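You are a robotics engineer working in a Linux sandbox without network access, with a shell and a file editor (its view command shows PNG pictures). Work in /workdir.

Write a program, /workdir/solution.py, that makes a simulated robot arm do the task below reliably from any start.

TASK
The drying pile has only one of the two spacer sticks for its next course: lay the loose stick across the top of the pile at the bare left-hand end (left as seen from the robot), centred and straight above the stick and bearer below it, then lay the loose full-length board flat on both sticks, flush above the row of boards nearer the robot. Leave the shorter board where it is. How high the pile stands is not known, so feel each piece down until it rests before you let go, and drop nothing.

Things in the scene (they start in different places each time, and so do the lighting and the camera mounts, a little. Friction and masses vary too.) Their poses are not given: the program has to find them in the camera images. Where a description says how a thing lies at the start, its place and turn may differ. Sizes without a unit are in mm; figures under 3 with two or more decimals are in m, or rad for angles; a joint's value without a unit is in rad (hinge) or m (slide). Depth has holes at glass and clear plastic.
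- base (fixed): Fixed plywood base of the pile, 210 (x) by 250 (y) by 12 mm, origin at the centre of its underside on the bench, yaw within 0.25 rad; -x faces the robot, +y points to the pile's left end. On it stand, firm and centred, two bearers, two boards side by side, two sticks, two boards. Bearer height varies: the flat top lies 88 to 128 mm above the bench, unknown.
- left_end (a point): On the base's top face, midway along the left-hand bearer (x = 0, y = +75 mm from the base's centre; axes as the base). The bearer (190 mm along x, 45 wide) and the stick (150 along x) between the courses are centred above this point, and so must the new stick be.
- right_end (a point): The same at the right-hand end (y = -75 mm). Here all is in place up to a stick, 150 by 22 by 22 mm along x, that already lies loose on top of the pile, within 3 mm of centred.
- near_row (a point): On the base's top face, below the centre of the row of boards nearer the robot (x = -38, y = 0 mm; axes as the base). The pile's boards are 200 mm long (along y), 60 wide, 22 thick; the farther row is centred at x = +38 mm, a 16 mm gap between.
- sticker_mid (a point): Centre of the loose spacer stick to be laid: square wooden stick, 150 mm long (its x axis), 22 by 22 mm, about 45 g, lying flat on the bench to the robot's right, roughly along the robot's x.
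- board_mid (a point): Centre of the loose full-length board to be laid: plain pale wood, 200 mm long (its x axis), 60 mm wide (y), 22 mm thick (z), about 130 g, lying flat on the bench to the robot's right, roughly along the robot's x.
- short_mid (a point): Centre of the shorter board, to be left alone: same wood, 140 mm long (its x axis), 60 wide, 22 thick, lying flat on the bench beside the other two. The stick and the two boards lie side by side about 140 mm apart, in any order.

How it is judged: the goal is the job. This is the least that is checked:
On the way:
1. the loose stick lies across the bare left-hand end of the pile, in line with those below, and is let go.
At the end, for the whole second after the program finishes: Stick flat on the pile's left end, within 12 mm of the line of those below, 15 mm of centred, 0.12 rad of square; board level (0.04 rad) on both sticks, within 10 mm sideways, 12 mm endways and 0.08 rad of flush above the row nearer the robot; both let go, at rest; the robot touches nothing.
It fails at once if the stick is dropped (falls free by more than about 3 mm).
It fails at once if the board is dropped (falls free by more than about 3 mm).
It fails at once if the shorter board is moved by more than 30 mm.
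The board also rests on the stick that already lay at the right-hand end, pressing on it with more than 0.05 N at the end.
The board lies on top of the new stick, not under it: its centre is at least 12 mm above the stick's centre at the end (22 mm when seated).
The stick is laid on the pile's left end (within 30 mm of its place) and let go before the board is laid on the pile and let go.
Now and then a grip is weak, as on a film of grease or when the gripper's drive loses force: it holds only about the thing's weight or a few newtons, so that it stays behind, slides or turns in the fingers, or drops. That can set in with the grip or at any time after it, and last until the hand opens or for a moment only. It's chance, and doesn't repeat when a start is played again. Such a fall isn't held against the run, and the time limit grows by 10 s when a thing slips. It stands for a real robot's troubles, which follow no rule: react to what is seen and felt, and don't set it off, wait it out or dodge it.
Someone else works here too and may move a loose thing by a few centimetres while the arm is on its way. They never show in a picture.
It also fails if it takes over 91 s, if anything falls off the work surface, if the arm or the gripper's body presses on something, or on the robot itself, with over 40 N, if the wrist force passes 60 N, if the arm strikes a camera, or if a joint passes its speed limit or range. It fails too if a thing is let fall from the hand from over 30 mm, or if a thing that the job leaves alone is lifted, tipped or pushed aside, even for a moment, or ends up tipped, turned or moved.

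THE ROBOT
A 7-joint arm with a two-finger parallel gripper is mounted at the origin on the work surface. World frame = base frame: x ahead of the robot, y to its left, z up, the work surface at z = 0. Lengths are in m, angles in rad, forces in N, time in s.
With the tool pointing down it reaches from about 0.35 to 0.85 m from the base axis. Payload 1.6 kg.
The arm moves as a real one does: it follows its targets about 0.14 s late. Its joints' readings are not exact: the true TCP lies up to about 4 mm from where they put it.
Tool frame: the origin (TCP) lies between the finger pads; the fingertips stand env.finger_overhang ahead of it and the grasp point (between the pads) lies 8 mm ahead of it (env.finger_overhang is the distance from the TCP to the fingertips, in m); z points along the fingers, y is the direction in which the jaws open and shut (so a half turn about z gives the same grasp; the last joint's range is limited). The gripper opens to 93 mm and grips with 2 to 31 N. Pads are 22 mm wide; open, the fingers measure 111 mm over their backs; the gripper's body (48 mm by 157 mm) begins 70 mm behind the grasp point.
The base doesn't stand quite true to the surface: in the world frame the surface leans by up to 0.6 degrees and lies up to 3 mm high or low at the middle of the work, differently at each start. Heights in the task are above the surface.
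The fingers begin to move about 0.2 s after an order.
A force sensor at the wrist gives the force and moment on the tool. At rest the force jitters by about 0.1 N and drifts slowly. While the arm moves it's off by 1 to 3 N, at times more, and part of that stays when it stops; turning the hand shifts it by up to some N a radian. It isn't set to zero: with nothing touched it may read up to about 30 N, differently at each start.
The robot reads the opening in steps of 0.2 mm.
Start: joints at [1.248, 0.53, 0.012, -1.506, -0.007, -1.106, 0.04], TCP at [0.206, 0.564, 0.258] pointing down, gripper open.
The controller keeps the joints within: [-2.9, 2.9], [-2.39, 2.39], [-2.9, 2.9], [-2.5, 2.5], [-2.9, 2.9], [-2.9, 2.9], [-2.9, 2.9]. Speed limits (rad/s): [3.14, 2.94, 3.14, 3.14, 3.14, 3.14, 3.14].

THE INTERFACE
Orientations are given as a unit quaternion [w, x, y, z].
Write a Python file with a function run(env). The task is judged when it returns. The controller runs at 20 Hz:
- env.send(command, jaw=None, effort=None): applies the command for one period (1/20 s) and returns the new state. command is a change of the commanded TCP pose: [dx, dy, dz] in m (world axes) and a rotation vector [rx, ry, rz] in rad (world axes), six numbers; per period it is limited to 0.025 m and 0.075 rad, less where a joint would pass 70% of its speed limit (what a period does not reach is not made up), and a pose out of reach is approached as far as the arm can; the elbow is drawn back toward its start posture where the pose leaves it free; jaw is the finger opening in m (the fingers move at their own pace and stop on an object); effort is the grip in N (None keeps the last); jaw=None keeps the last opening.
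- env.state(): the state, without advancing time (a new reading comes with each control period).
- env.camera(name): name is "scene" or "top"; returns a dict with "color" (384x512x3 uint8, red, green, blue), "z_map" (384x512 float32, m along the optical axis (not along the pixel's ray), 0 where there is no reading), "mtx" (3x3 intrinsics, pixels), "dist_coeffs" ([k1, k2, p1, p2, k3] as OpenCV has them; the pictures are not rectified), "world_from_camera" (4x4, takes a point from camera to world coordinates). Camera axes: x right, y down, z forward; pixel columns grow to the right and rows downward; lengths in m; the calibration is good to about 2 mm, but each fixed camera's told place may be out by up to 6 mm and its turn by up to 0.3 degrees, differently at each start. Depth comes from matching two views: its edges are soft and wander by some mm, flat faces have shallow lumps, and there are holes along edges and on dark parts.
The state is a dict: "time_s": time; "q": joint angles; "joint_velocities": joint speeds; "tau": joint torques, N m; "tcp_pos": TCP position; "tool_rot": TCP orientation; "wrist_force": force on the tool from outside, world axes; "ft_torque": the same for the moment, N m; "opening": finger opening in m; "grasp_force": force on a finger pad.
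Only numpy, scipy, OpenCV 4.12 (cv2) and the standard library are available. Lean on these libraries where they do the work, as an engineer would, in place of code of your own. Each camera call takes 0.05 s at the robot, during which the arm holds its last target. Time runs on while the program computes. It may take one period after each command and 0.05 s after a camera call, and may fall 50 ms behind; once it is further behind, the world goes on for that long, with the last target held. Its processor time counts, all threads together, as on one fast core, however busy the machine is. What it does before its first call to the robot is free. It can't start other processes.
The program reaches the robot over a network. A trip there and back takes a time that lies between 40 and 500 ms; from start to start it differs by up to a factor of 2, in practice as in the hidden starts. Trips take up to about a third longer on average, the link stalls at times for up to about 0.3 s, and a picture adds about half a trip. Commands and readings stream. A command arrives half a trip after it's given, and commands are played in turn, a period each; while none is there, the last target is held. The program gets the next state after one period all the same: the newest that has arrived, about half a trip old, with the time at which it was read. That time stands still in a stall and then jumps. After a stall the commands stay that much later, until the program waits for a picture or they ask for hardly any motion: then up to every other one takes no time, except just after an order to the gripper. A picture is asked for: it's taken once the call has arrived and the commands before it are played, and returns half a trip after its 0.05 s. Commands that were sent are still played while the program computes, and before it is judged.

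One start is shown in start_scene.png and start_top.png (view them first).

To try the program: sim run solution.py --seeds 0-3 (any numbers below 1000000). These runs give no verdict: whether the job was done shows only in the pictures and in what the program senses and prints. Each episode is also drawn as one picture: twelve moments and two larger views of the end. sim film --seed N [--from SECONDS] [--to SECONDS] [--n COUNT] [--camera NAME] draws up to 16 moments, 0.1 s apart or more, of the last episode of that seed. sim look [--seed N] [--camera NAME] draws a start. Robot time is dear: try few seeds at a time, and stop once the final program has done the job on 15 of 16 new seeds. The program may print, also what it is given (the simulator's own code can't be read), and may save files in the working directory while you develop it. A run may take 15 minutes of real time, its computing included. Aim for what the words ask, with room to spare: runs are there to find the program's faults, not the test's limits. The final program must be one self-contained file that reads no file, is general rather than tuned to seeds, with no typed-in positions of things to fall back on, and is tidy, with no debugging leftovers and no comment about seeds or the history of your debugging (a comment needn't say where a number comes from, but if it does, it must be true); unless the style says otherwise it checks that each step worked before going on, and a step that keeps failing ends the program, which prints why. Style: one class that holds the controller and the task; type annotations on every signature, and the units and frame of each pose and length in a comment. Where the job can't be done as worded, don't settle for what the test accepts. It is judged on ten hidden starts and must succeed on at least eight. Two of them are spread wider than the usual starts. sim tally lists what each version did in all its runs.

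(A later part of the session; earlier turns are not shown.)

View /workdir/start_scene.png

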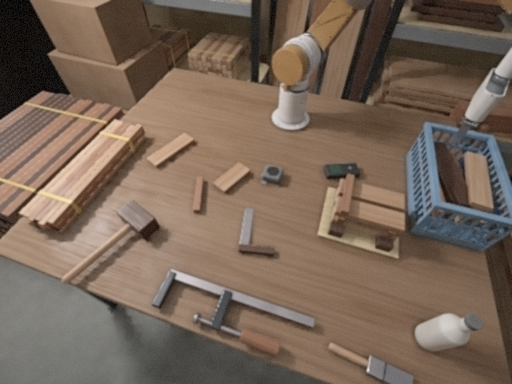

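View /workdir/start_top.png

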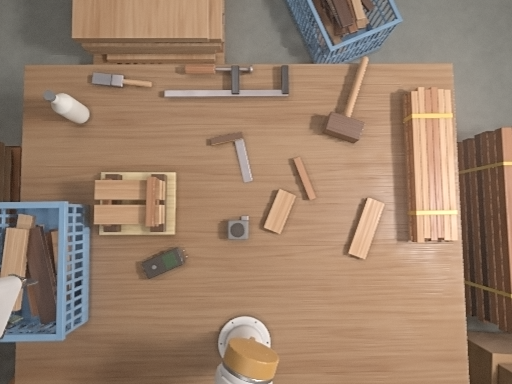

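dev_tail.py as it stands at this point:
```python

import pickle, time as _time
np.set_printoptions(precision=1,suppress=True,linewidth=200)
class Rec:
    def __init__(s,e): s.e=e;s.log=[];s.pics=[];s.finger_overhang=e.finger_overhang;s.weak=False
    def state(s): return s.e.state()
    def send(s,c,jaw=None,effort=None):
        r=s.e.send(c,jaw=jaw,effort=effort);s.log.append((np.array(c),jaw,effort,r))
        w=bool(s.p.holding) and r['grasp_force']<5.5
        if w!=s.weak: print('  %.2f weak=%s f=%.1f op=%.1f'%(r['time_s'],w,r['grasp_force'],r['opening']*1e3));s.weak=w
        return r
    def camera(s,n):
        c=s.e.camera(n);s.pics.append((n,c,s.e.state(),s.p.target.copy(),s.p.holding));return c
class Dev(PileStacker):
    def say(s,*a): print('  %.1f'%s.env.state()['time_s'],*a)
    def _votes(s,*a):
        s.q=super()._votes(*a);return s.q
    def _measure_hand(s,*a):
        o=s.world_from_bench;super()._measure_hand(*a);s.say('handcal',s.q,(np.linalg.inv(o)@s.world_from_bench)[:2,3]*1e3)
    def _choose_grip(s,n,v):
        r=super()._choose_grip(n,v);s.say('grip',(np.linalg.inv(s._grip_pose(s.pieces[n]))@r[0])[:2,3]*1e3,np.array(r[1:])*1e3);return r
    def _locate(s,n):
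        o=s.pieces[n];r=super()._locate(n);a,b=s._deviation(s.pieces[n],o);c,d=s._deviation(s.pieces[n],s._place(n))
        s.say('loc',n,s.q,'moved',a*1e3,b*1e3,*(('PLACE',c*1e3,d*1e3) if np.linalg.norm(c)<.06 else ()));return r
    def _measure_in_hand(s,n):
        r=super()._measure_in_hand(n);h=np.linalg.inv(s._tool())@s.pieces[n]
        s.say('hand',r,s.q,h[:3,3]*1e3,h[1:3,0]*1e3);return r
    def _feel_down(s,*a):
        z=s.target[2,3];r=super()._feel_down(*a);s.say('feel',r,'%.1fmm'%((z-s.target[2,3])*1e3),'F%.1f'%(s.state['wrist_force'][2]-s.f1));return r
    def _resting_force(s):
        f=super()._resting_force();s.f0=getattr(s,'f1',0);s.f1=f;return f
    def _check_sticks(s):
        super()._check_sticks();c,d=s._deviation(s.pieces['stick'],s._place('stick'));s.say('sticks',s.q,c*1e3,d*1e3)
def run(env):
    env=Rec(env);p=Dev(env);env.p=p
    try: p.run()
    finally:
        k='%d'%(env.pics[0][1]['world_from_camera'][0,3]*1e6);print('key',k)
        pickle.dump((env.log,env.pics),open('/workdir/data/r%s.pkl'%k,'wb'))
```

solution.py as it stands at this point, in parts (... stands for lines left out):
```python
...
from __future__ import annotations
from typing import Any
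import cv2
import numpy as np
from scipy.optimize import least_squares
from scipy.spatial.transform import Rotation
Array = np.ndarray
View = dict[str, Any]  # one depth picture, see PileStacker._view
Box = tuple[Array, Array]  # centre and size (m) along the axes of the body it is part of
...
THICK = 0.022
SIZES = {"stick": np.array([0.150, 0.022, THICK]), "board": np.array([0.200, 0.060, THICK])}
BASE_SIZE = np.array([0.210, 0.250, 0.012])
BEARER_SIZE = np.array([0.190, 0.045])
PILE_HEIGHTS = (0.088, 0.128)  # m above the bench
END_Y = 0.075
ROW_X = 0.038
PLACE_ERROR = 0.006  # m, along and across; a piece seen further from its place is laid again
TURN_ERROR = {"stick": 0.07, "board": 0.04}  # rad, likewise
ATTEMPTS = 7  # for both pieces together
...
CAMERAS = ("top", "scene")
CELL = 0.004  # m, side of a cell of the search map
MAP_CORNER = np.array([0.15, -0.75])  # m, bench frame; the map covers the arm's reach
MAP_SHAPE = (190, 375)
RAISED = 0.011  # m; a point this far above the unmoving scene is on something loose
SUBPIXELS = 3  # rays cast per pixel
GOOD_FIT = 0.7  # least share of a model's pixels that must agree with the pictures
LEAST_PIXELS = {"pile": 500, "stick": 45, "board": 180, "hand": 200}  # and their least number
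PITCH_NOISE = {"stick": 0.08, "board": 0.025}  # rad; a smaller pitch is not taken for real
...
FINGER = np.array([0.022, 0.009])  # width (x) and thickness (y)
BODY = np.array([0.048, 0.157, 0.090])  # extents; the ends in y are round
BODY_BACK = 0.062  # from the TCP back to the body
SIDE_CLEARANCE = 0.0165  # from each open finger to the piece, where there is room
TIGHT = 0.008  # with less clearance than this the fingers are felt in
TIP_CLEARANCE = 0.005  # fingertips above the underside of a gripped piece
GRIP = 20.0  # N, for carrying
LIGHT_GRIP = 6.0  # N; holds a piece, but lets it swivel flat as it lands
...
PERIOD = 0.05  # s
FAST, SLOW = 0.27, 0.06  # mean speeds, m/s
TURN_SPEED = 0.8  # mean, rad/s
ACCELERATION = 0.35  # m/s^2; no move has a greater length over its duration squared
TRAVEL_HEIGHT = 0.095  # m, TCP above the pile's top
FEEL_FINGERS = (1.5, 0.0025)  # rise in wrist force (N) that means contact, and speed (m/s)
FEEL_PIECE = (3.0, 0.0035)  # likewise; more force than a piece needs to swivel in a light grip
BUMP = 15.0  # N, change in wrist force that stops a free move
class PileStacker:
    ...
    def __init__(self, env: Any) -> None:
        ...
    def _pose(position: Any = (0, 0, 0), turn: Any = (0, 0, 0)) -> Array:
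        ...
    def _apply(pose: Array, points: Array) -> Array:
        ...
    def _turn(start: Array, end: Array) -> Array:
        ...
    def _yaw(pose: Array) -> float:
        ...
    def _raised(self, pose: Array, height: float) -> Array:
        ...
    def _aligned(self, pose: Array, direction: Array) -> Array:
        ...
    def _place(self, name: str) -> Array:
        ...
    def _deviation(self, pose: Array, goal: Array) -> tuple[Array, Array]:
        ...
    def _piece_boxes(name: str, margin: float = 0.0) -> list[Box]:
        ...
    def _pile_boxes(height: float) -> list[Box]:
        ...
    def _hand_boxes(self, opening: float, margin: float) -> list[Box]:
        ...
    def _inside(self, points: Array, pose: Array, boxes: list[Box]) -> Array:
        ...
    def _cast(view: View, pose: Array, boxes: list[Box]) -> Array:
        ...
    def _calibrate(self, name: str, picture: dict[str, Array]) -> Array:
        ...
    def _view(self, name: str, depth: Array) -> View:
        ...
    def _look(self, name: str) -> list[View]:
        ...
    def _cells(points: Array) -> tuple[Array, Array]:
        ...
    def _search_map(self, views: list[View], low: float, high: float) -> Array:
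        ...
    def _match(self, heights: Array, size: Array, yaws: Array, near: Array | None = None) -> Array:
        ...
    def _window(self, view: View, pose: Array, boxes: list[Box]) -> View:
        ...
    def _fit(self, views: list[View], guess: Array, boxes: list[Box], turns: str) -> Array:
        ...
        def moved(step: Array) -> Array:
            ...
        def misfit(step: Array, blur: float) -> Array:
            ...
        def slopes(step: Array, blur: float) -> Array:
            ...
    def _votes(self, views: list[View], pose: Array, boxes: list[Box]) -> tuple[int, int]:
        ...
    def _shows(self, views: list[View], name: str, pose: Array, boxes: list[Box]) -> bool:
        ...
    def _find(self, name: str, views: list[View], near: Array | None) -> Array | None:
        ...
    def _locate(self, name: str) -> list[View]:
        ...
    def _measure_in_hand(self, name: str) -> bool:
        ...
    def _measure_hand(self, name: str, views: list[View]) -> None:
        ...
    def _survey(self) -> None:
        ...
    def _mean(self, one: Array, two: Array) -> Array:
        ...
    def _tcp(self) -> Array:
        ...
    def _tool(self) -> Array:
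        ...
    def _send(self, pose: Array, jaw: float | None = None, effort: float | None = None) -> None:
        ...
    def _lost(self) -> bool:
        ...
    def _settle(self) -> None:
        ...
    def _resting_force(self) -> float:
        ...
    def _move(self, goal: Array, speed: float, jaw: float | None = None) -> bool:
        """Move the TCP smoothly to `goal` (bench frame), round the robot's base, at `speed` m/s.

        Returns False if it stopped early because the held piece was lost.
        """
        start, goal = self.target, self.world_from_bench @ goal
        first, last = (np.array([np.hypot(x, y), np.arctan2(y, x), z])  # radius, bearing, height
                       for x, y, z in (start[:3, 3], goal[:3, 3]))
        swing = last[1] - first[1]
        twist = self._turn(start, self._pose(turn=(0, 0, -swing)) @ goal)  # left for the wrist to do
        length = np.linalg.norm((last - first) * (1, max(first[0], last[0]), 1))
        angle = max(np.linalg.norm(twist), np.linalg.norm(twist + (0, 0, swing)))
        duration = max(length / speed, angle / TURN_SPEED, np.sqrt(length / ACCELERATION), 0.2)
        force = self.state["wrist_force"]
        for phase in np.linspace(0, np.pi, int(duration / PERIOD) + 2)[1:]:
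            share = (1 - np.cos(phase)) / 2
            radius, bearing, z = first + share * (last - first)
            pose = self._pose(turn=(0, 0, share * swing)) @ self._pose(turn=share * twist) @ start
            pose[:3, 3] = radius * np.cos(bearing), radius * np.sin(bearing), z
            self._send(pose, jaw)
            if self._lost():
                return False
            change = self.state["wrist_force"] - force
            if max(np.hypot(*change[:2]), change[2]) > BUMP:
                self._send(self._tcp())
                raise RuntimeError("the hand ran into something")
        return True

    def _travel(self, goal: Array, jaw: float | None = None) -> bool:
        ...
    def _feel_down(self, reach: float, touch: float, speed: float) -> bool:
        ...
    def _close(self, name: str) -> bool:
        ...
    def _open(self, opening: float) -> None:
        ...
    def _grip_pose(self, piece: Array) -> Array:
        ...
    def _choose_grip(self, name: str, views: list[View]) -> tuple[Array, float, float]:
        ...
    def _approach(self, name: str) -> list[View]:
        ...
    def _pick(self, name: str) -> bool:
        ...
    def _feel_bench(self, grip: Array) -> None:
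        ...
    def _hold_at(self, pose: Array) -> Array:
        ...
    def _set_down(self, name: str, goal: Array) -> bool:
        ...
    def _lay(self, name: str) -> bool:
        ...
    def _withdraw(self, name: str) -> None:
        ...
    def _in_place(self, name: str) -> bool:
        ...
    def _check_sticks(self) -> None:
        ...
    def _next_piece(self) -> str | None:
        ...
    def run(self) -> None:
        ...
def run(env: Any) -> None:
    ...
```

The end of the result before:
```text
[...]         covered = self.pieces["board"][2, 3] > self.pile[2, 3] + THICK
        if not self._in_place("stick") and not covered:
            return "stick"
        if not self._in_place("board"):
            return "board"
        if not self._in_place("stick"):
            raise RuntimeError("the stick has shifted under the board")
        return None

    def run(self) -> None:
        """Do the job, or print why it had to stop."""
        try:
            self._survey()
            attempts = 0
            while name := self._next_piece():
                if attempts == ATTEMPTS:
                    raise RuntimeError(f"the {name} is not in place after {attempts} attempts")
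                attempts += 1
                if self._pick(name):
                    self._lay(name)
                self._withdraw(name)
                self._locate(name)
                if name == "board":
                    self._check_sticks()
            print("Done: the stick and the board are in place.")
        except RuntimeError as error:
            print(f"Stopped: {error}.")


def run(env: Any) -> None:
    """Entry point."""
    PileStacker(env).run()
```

```bash
cd /workdir; sed -i 's/  # left for the wrist to do/  # the part left to the wrist/; s/@ goal)  # the part left to the wrist/@ goal)  # left to the wrist/' solution.py; awk 'length>100' solution.py; sim run solution.py --seeds 100-107
```

```text
seed 100: ran (55.1 s, 2.08 s of it while the program computed)
  peaks (forces smoothed over 0.04 s; joint_speed as a share of its limit): {'wrist_N': 8.31, 'joint_speed': 0.32}
  printed:
    The board slipped out of the fingers.
    Done: the stick and the board are in place.
seed 101: ran (46.93 s, 1.88 s of it while the program computed)
  peaks (forces smoothed over 0.04 s; joint_speed as a share of its limit): {'wrist_N': 9.03, 'joint_speed': 0.29}
  printed:
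    Done: the stick and the board are in place.
seed 102: ran (57.62 s, 1.58 s of it while the program computed)
  peaks (forces smoothed over 0.04 s; joint_speed as a share of its limit): {'wrist_N': 13.58, 'joint_speed': 0.35}; upsets: ['sticker was moved 26 mm at 4.4 s']
  printed:
    The stick has moved; following it.
    Done: the stick and the board are in place.
seed 103: ran (72.03 s, 2.97 s of it while the program computed)
  peaks (forces smoothed over 0.04 s; joint_speed as a share of its limit): {'wrist_N': 8.38, 'joint_speed': 0.24}; upsets: ['sticker was moved 18 mm at 5.9 s']
  printed:
    The stick has moved; following it.
    The board does not rest flat yet; lifting it to try again.
    Done: the stick and the board are in place.
seed 104: ran (53.28 s, 1.94 s of it while the program computed)
  peaks (forces smoothed over 0.04 s; joint_speed as a share of its limit): {'wrist_N': 14.66, 'joint_speed': 0.32}
  printed:
    Done: the stick and the board are in place.
seed 105: ran (17.53 s, 2.82 s of it while the program computed)
  peaks (forces smoothed over 0.04 s; joint_speed as a share of its limit): {'wrist_N': 1.2, 'joint_speed': 0.23}; upsets: ['sticker was moved 29 mm at 7.7 s']
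  printed:
    The stick has moved; following it.
    The stick has moved; following it.
    The stick has moved; following it.
    The stick has moved; following it.
    Stopped: the stick does not stay where it was seen.
seed 106: ran (53.68 s, 1.45 s of it while the program computed)
  peaks (forces smoothed over 0.04 s; joint_speed as a share of its limit): {'wrist_N': 12.71, 'joint_speed': 0.28}
  printed:
    Done: the stick and the board are in place.
seed 107: ran (47.99 s, 1.57 s of it while the program computed)
  peaks (forces smoothed over 0.04 s; joint_speed as a share of its limit): {'wrist_N': 10.27, 'joint_speed': 0.27}
  printed:
    Done: the stick and the board are in place.
seed 100 drawn, picture: /workdir/pics/film_38_100.png
seed 101 drawn, picture: /workdir/pics/film_38_101.png
seed 102 drawn, picture: /workdir/pics/film_38_102.png
seed 103 drawn, picture: /workdir/pics/film_38_103.png
seed 104 drawn, picture: /workdir/pics/film_38_104.png
seed 105 drawn, picture: /workdir/pics/film_38_105.png
seed 106 drawn, picture: /workdir/pics/film_38_106.png
seed 107 drawn, picture: /workdir/pics/film_38_107.png
8 run
```

View /workdir/pics/film_38_105.png

```bash
cd /workdir; sim film --seed 103 --from 48 --to 68 --n 16; sim film --seed 100 --from 31 --to 46 --n 16; sed -i 's/env.pics),open/env.pics[:40]),open/' dev_tail.py; cat solution.py dev_tail.py > dev.py; sim run dev.py --seeds 105
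```

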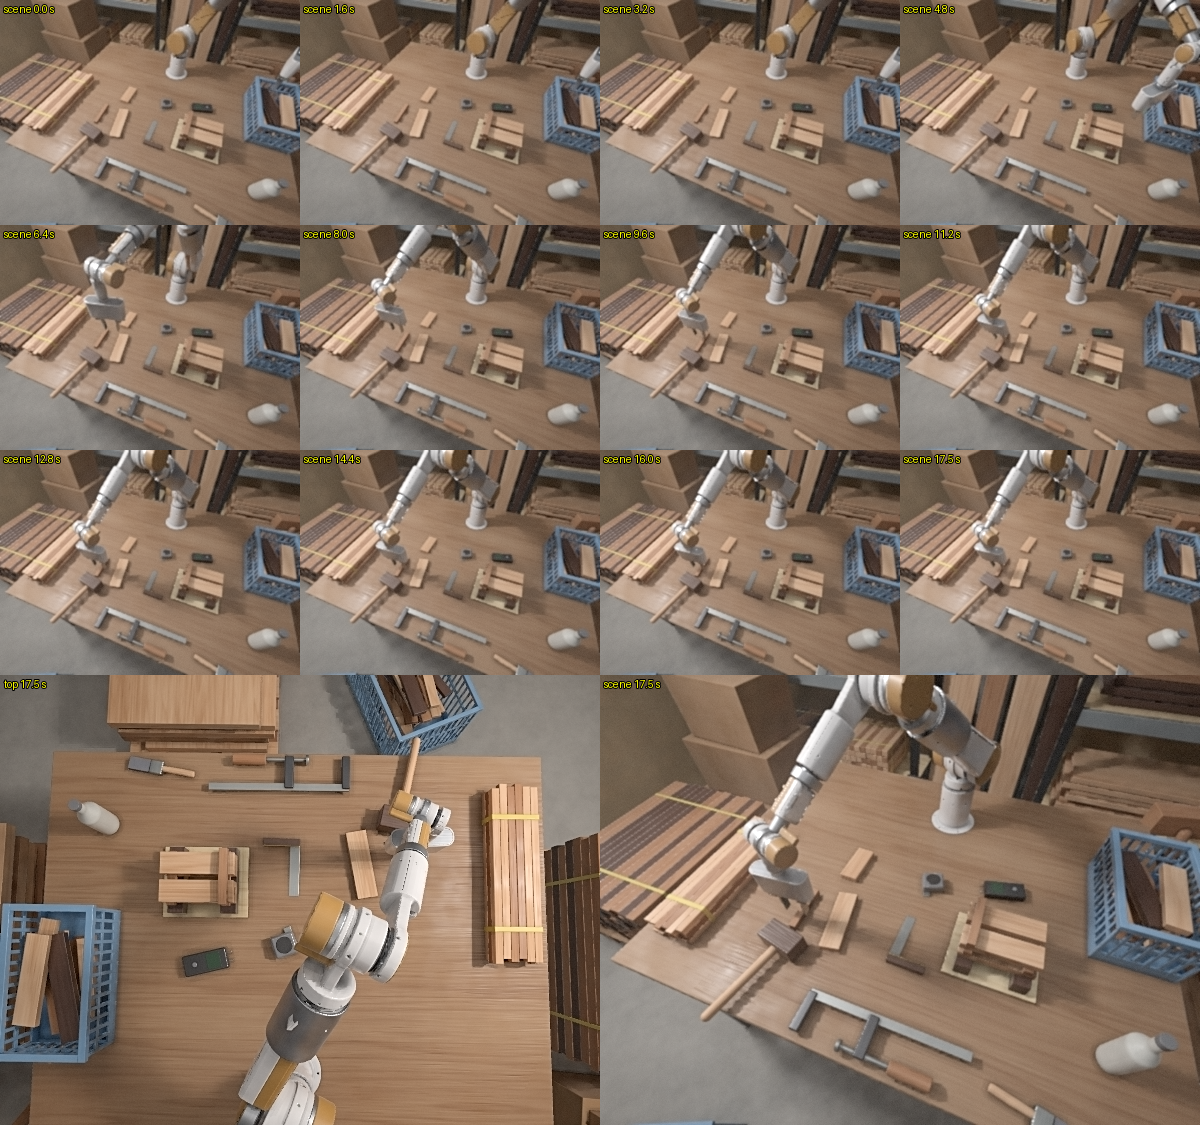

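```text
picture: /workdir/pics/part_2_103.png
picture: /workdir/pics/part_3_100.png
seed 105: ran (62.74 s, 3.47 s of it while the program computed)
  peaks (forces smoothed over 0.04 s; joint_speed as a share of its limit): {'wrist_N': 11.05, 'joint_speed': 0.24}; upsets: ['sticker was moved 29 mm at 6.7 s']
  printed:
      8.7 loc stick (192, 0) moved [26.2 18.6  0.7] [-0.7 43.7 -6.4]
    The stick has moved; following it.
      10.9 loc stick (115, 3) moved [11.3 -1.7  0.8] [-2.2  2.2 64.7]
    The stick has moved; following it.
      12.9 loc stick (99, 0) moved [-11.6   3.6   0.9] [  2.4  17.2 -65.2]
    The stick has moved; following it.
      15.1 loc stick (113, 0) moved [ 0.3 -2.2 -1.1] [-0.4 -8.2 20.2]
      15.1 handcal (1113, 121) [-4.3 -5.1]
      15.2 grip [0. 0.] [55.  16.5]
      19.8 feel True 7.8mm F1.9
      22.45 weak=True f=5.1 op=22.0
      23.4 hand True (97, 4) [-2.1  1.4 13.3] [-0.  44.1]
      23.48 weak=False f=20.0 op=21.9
      28.3 hand True (284, 42) [-2.4  0.1 10.9] [ 0.  20.9]
      30.8 hand True (264, 27) [-1.6 -1.1 13.5] [-0.   7.1]
      33.4 feel True 5.4mm F5.7
      34.5 hand True (238, 14) [-1.4 -1.2 10. ] [-0.   5.5]
      37.6 loc stick (369, 10) moved [-1.7 -0.9 -1.8] [ -0.3 -20.3 -15.8] PLACE [-1.5 -0.9  0.3] [ -0.4 -14.9 -15.8]
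      42.5 loc board (567, 1) moved [-0.   0.8 -0.3] [-0.1 -4.7  1.7]
      42.6 handcal (1292, 190) [0.3 0.1]
      42.6 grip [ 0. -0.] [93.  16.5]
      46.8 hand True (469, 4) [-0.5 -0.1 14.6] [ -0.  -22.6]
      51.0 hand True (1499, 71) [-0.   1.3 11.6] [-0.  -1.3]
      53.2 hand True (1375, 71) [-0.3  0.3 12.4] [-0.  -0.7]
      56.2 feel True 6.8mm F4.4
      57.3 hand True (1301, 54) [-0.3  0.7 10.8] [-0.   2.3]
      60.1 loc board (1755, 53) moved [-0.8 -0.5  0.1] [ 0.6 -3.3  1.1] PLACE [-0.8 -0.9 -1.1] [ 0.6 -1.   1.1]
      61.2 sticks (223, 0) [-1.6 -2.6  0.1] [ -0.6 -14.8  15.1]
    Done: the stick and the board are in place.
    key 415883
seed 105 drawn, picture: /workdir/pics/film_39_105.png
1 run
```

View /workdir/pics/part_2_103.png

View /workdir/pics/film_38_103.png

View /workdir/pics/part_3_100.png

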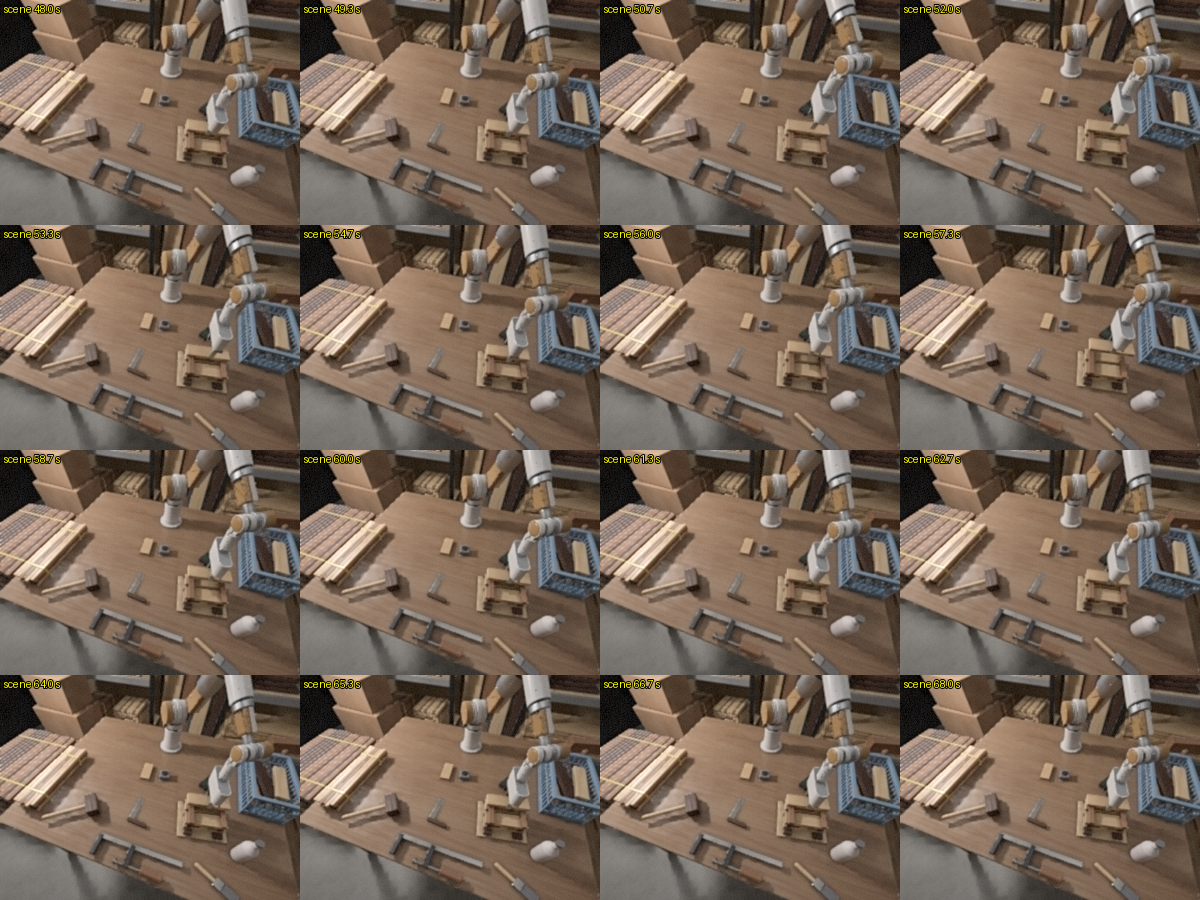

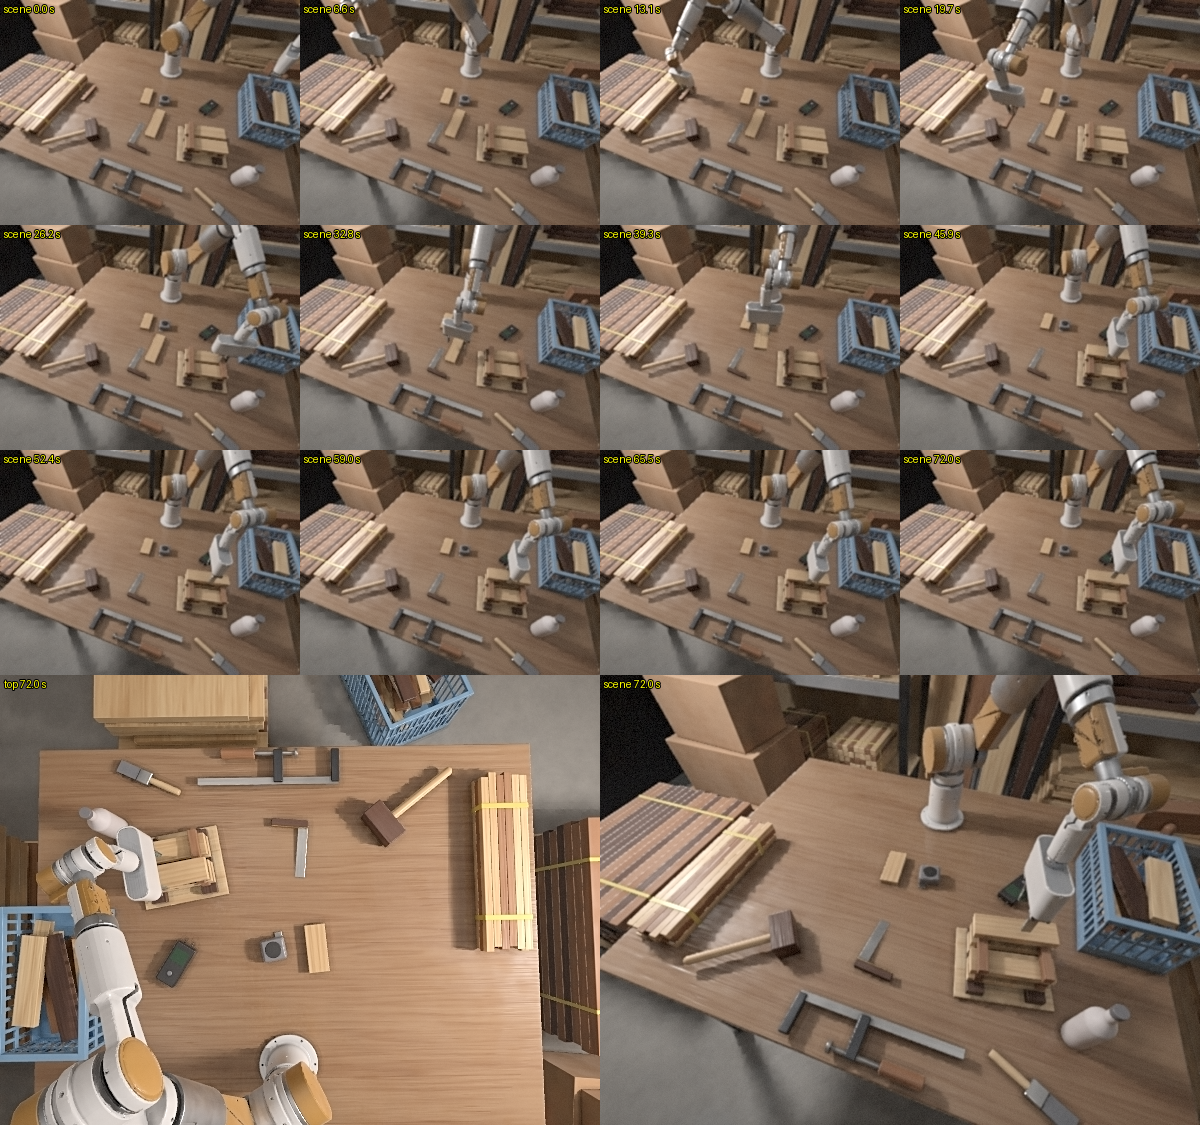

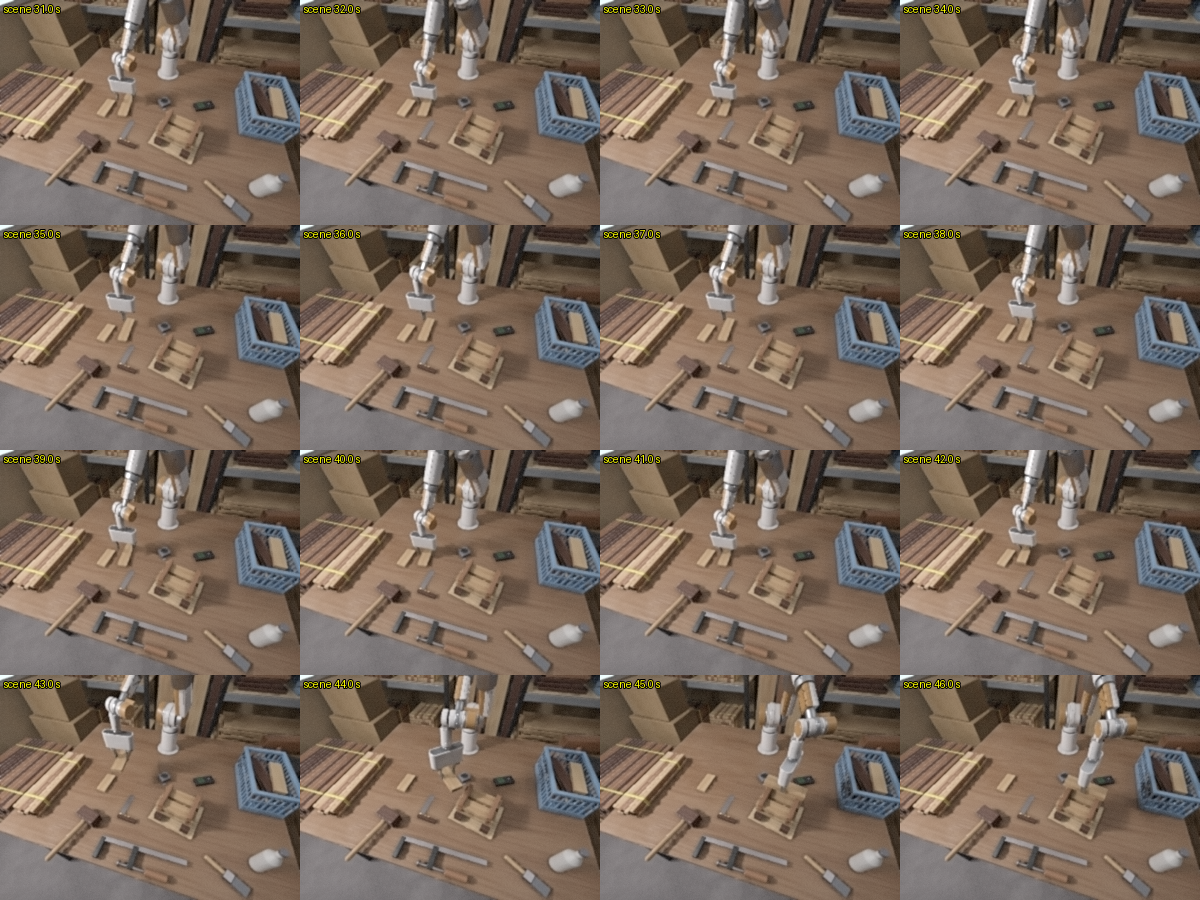

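```bash
cd /workdir; sim run dev.py --seeds 103
```

```text
seed 103: ran (52.22 s, 2.66 s of it while the program computed)
  peaks (forces smoothed over 0.04 s; joint_speed as a share of its limit): {'wrist_N': 8.53, 'joint_speed': 0.24}; upsets: ['sticker was moved 18 mm at 5.9 s']
  printed:
      8.7 loc stick (147, 3) moved [  1.4 -18.4   1.1] [ 0.  48.  -2.3]
    The stick has moved; following it.
      10.4 loc stick (179, 5) moved [-1.1  0.  -1.7] [  1.  -38.1  -0.8]
      10.4 handcal (946, 122) [ 0.3 -0.7]
      10.5 grip [-15.   0.] [55.  16.5]
      14.2 feel True 5.3mm F2.2
      17.3 hand True (224, 29) [16.1 -0.3 15.3] [  0.  -46.2]
      22.7 hand True (355, 49) [14.8 -3.5 11.3] [ -0.  -32.5]
      24.8 hand True (319, 21) [15.  -3.7 13.6] [ -0.  -54.1]
      27.9 feel True 7.4mm F3.1
      28.7 hand True (268, 18) [14.8 -3.9 12.5] [ -0.  -56.9]
      31.1 loc stick (402, 17) moved [0.9 0.2 3.2] [ 1.  55.8  8.3] PLACE [0.4 0.5 1.1] [ 0.8 -1.1  8.3]
      34.8 loc board (1092, 2) moved [-0.9 -0.1  0.1] [-0.   1.6 11.1]
      34.8 handcal (1334, 177) [-1.5 -5. ]
      34.9 grip [0. 0.] [93.  16.5]
      38.4 hand True (976, 36) [-0.1  2.  13.1] [-0.  -2.3]
      42.4 hand True (1350, 32) [-1.8 -1.2 12.1] [  0.  -19.9]
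      44.4 hand True (1248, 19) [-1.7 -1.4 12.6] [  0.  -19.5]
      46.8 feel True 4.9mm F4.4
      47.6 hand True (1186, 27) [-1.6 -0.4 10.7] [  0.  -12.6]
      50.0 loc board (1654, 34) moved [-0.2  0.2 -1.1] [ 0.1 -7.4  4.7] PLACE [-0.1 -0.8 -0.1] [  0.  -20.    4.7]
      50.8 sticks (266, 7) [1.5 0.9 1. ] [  0.8  -1.1 -14.6]
    Done: the stick and the board are in place.
    key 419691
seed 103 drawn, picture: /workdir/pics/film_40_103.png
1 run
```

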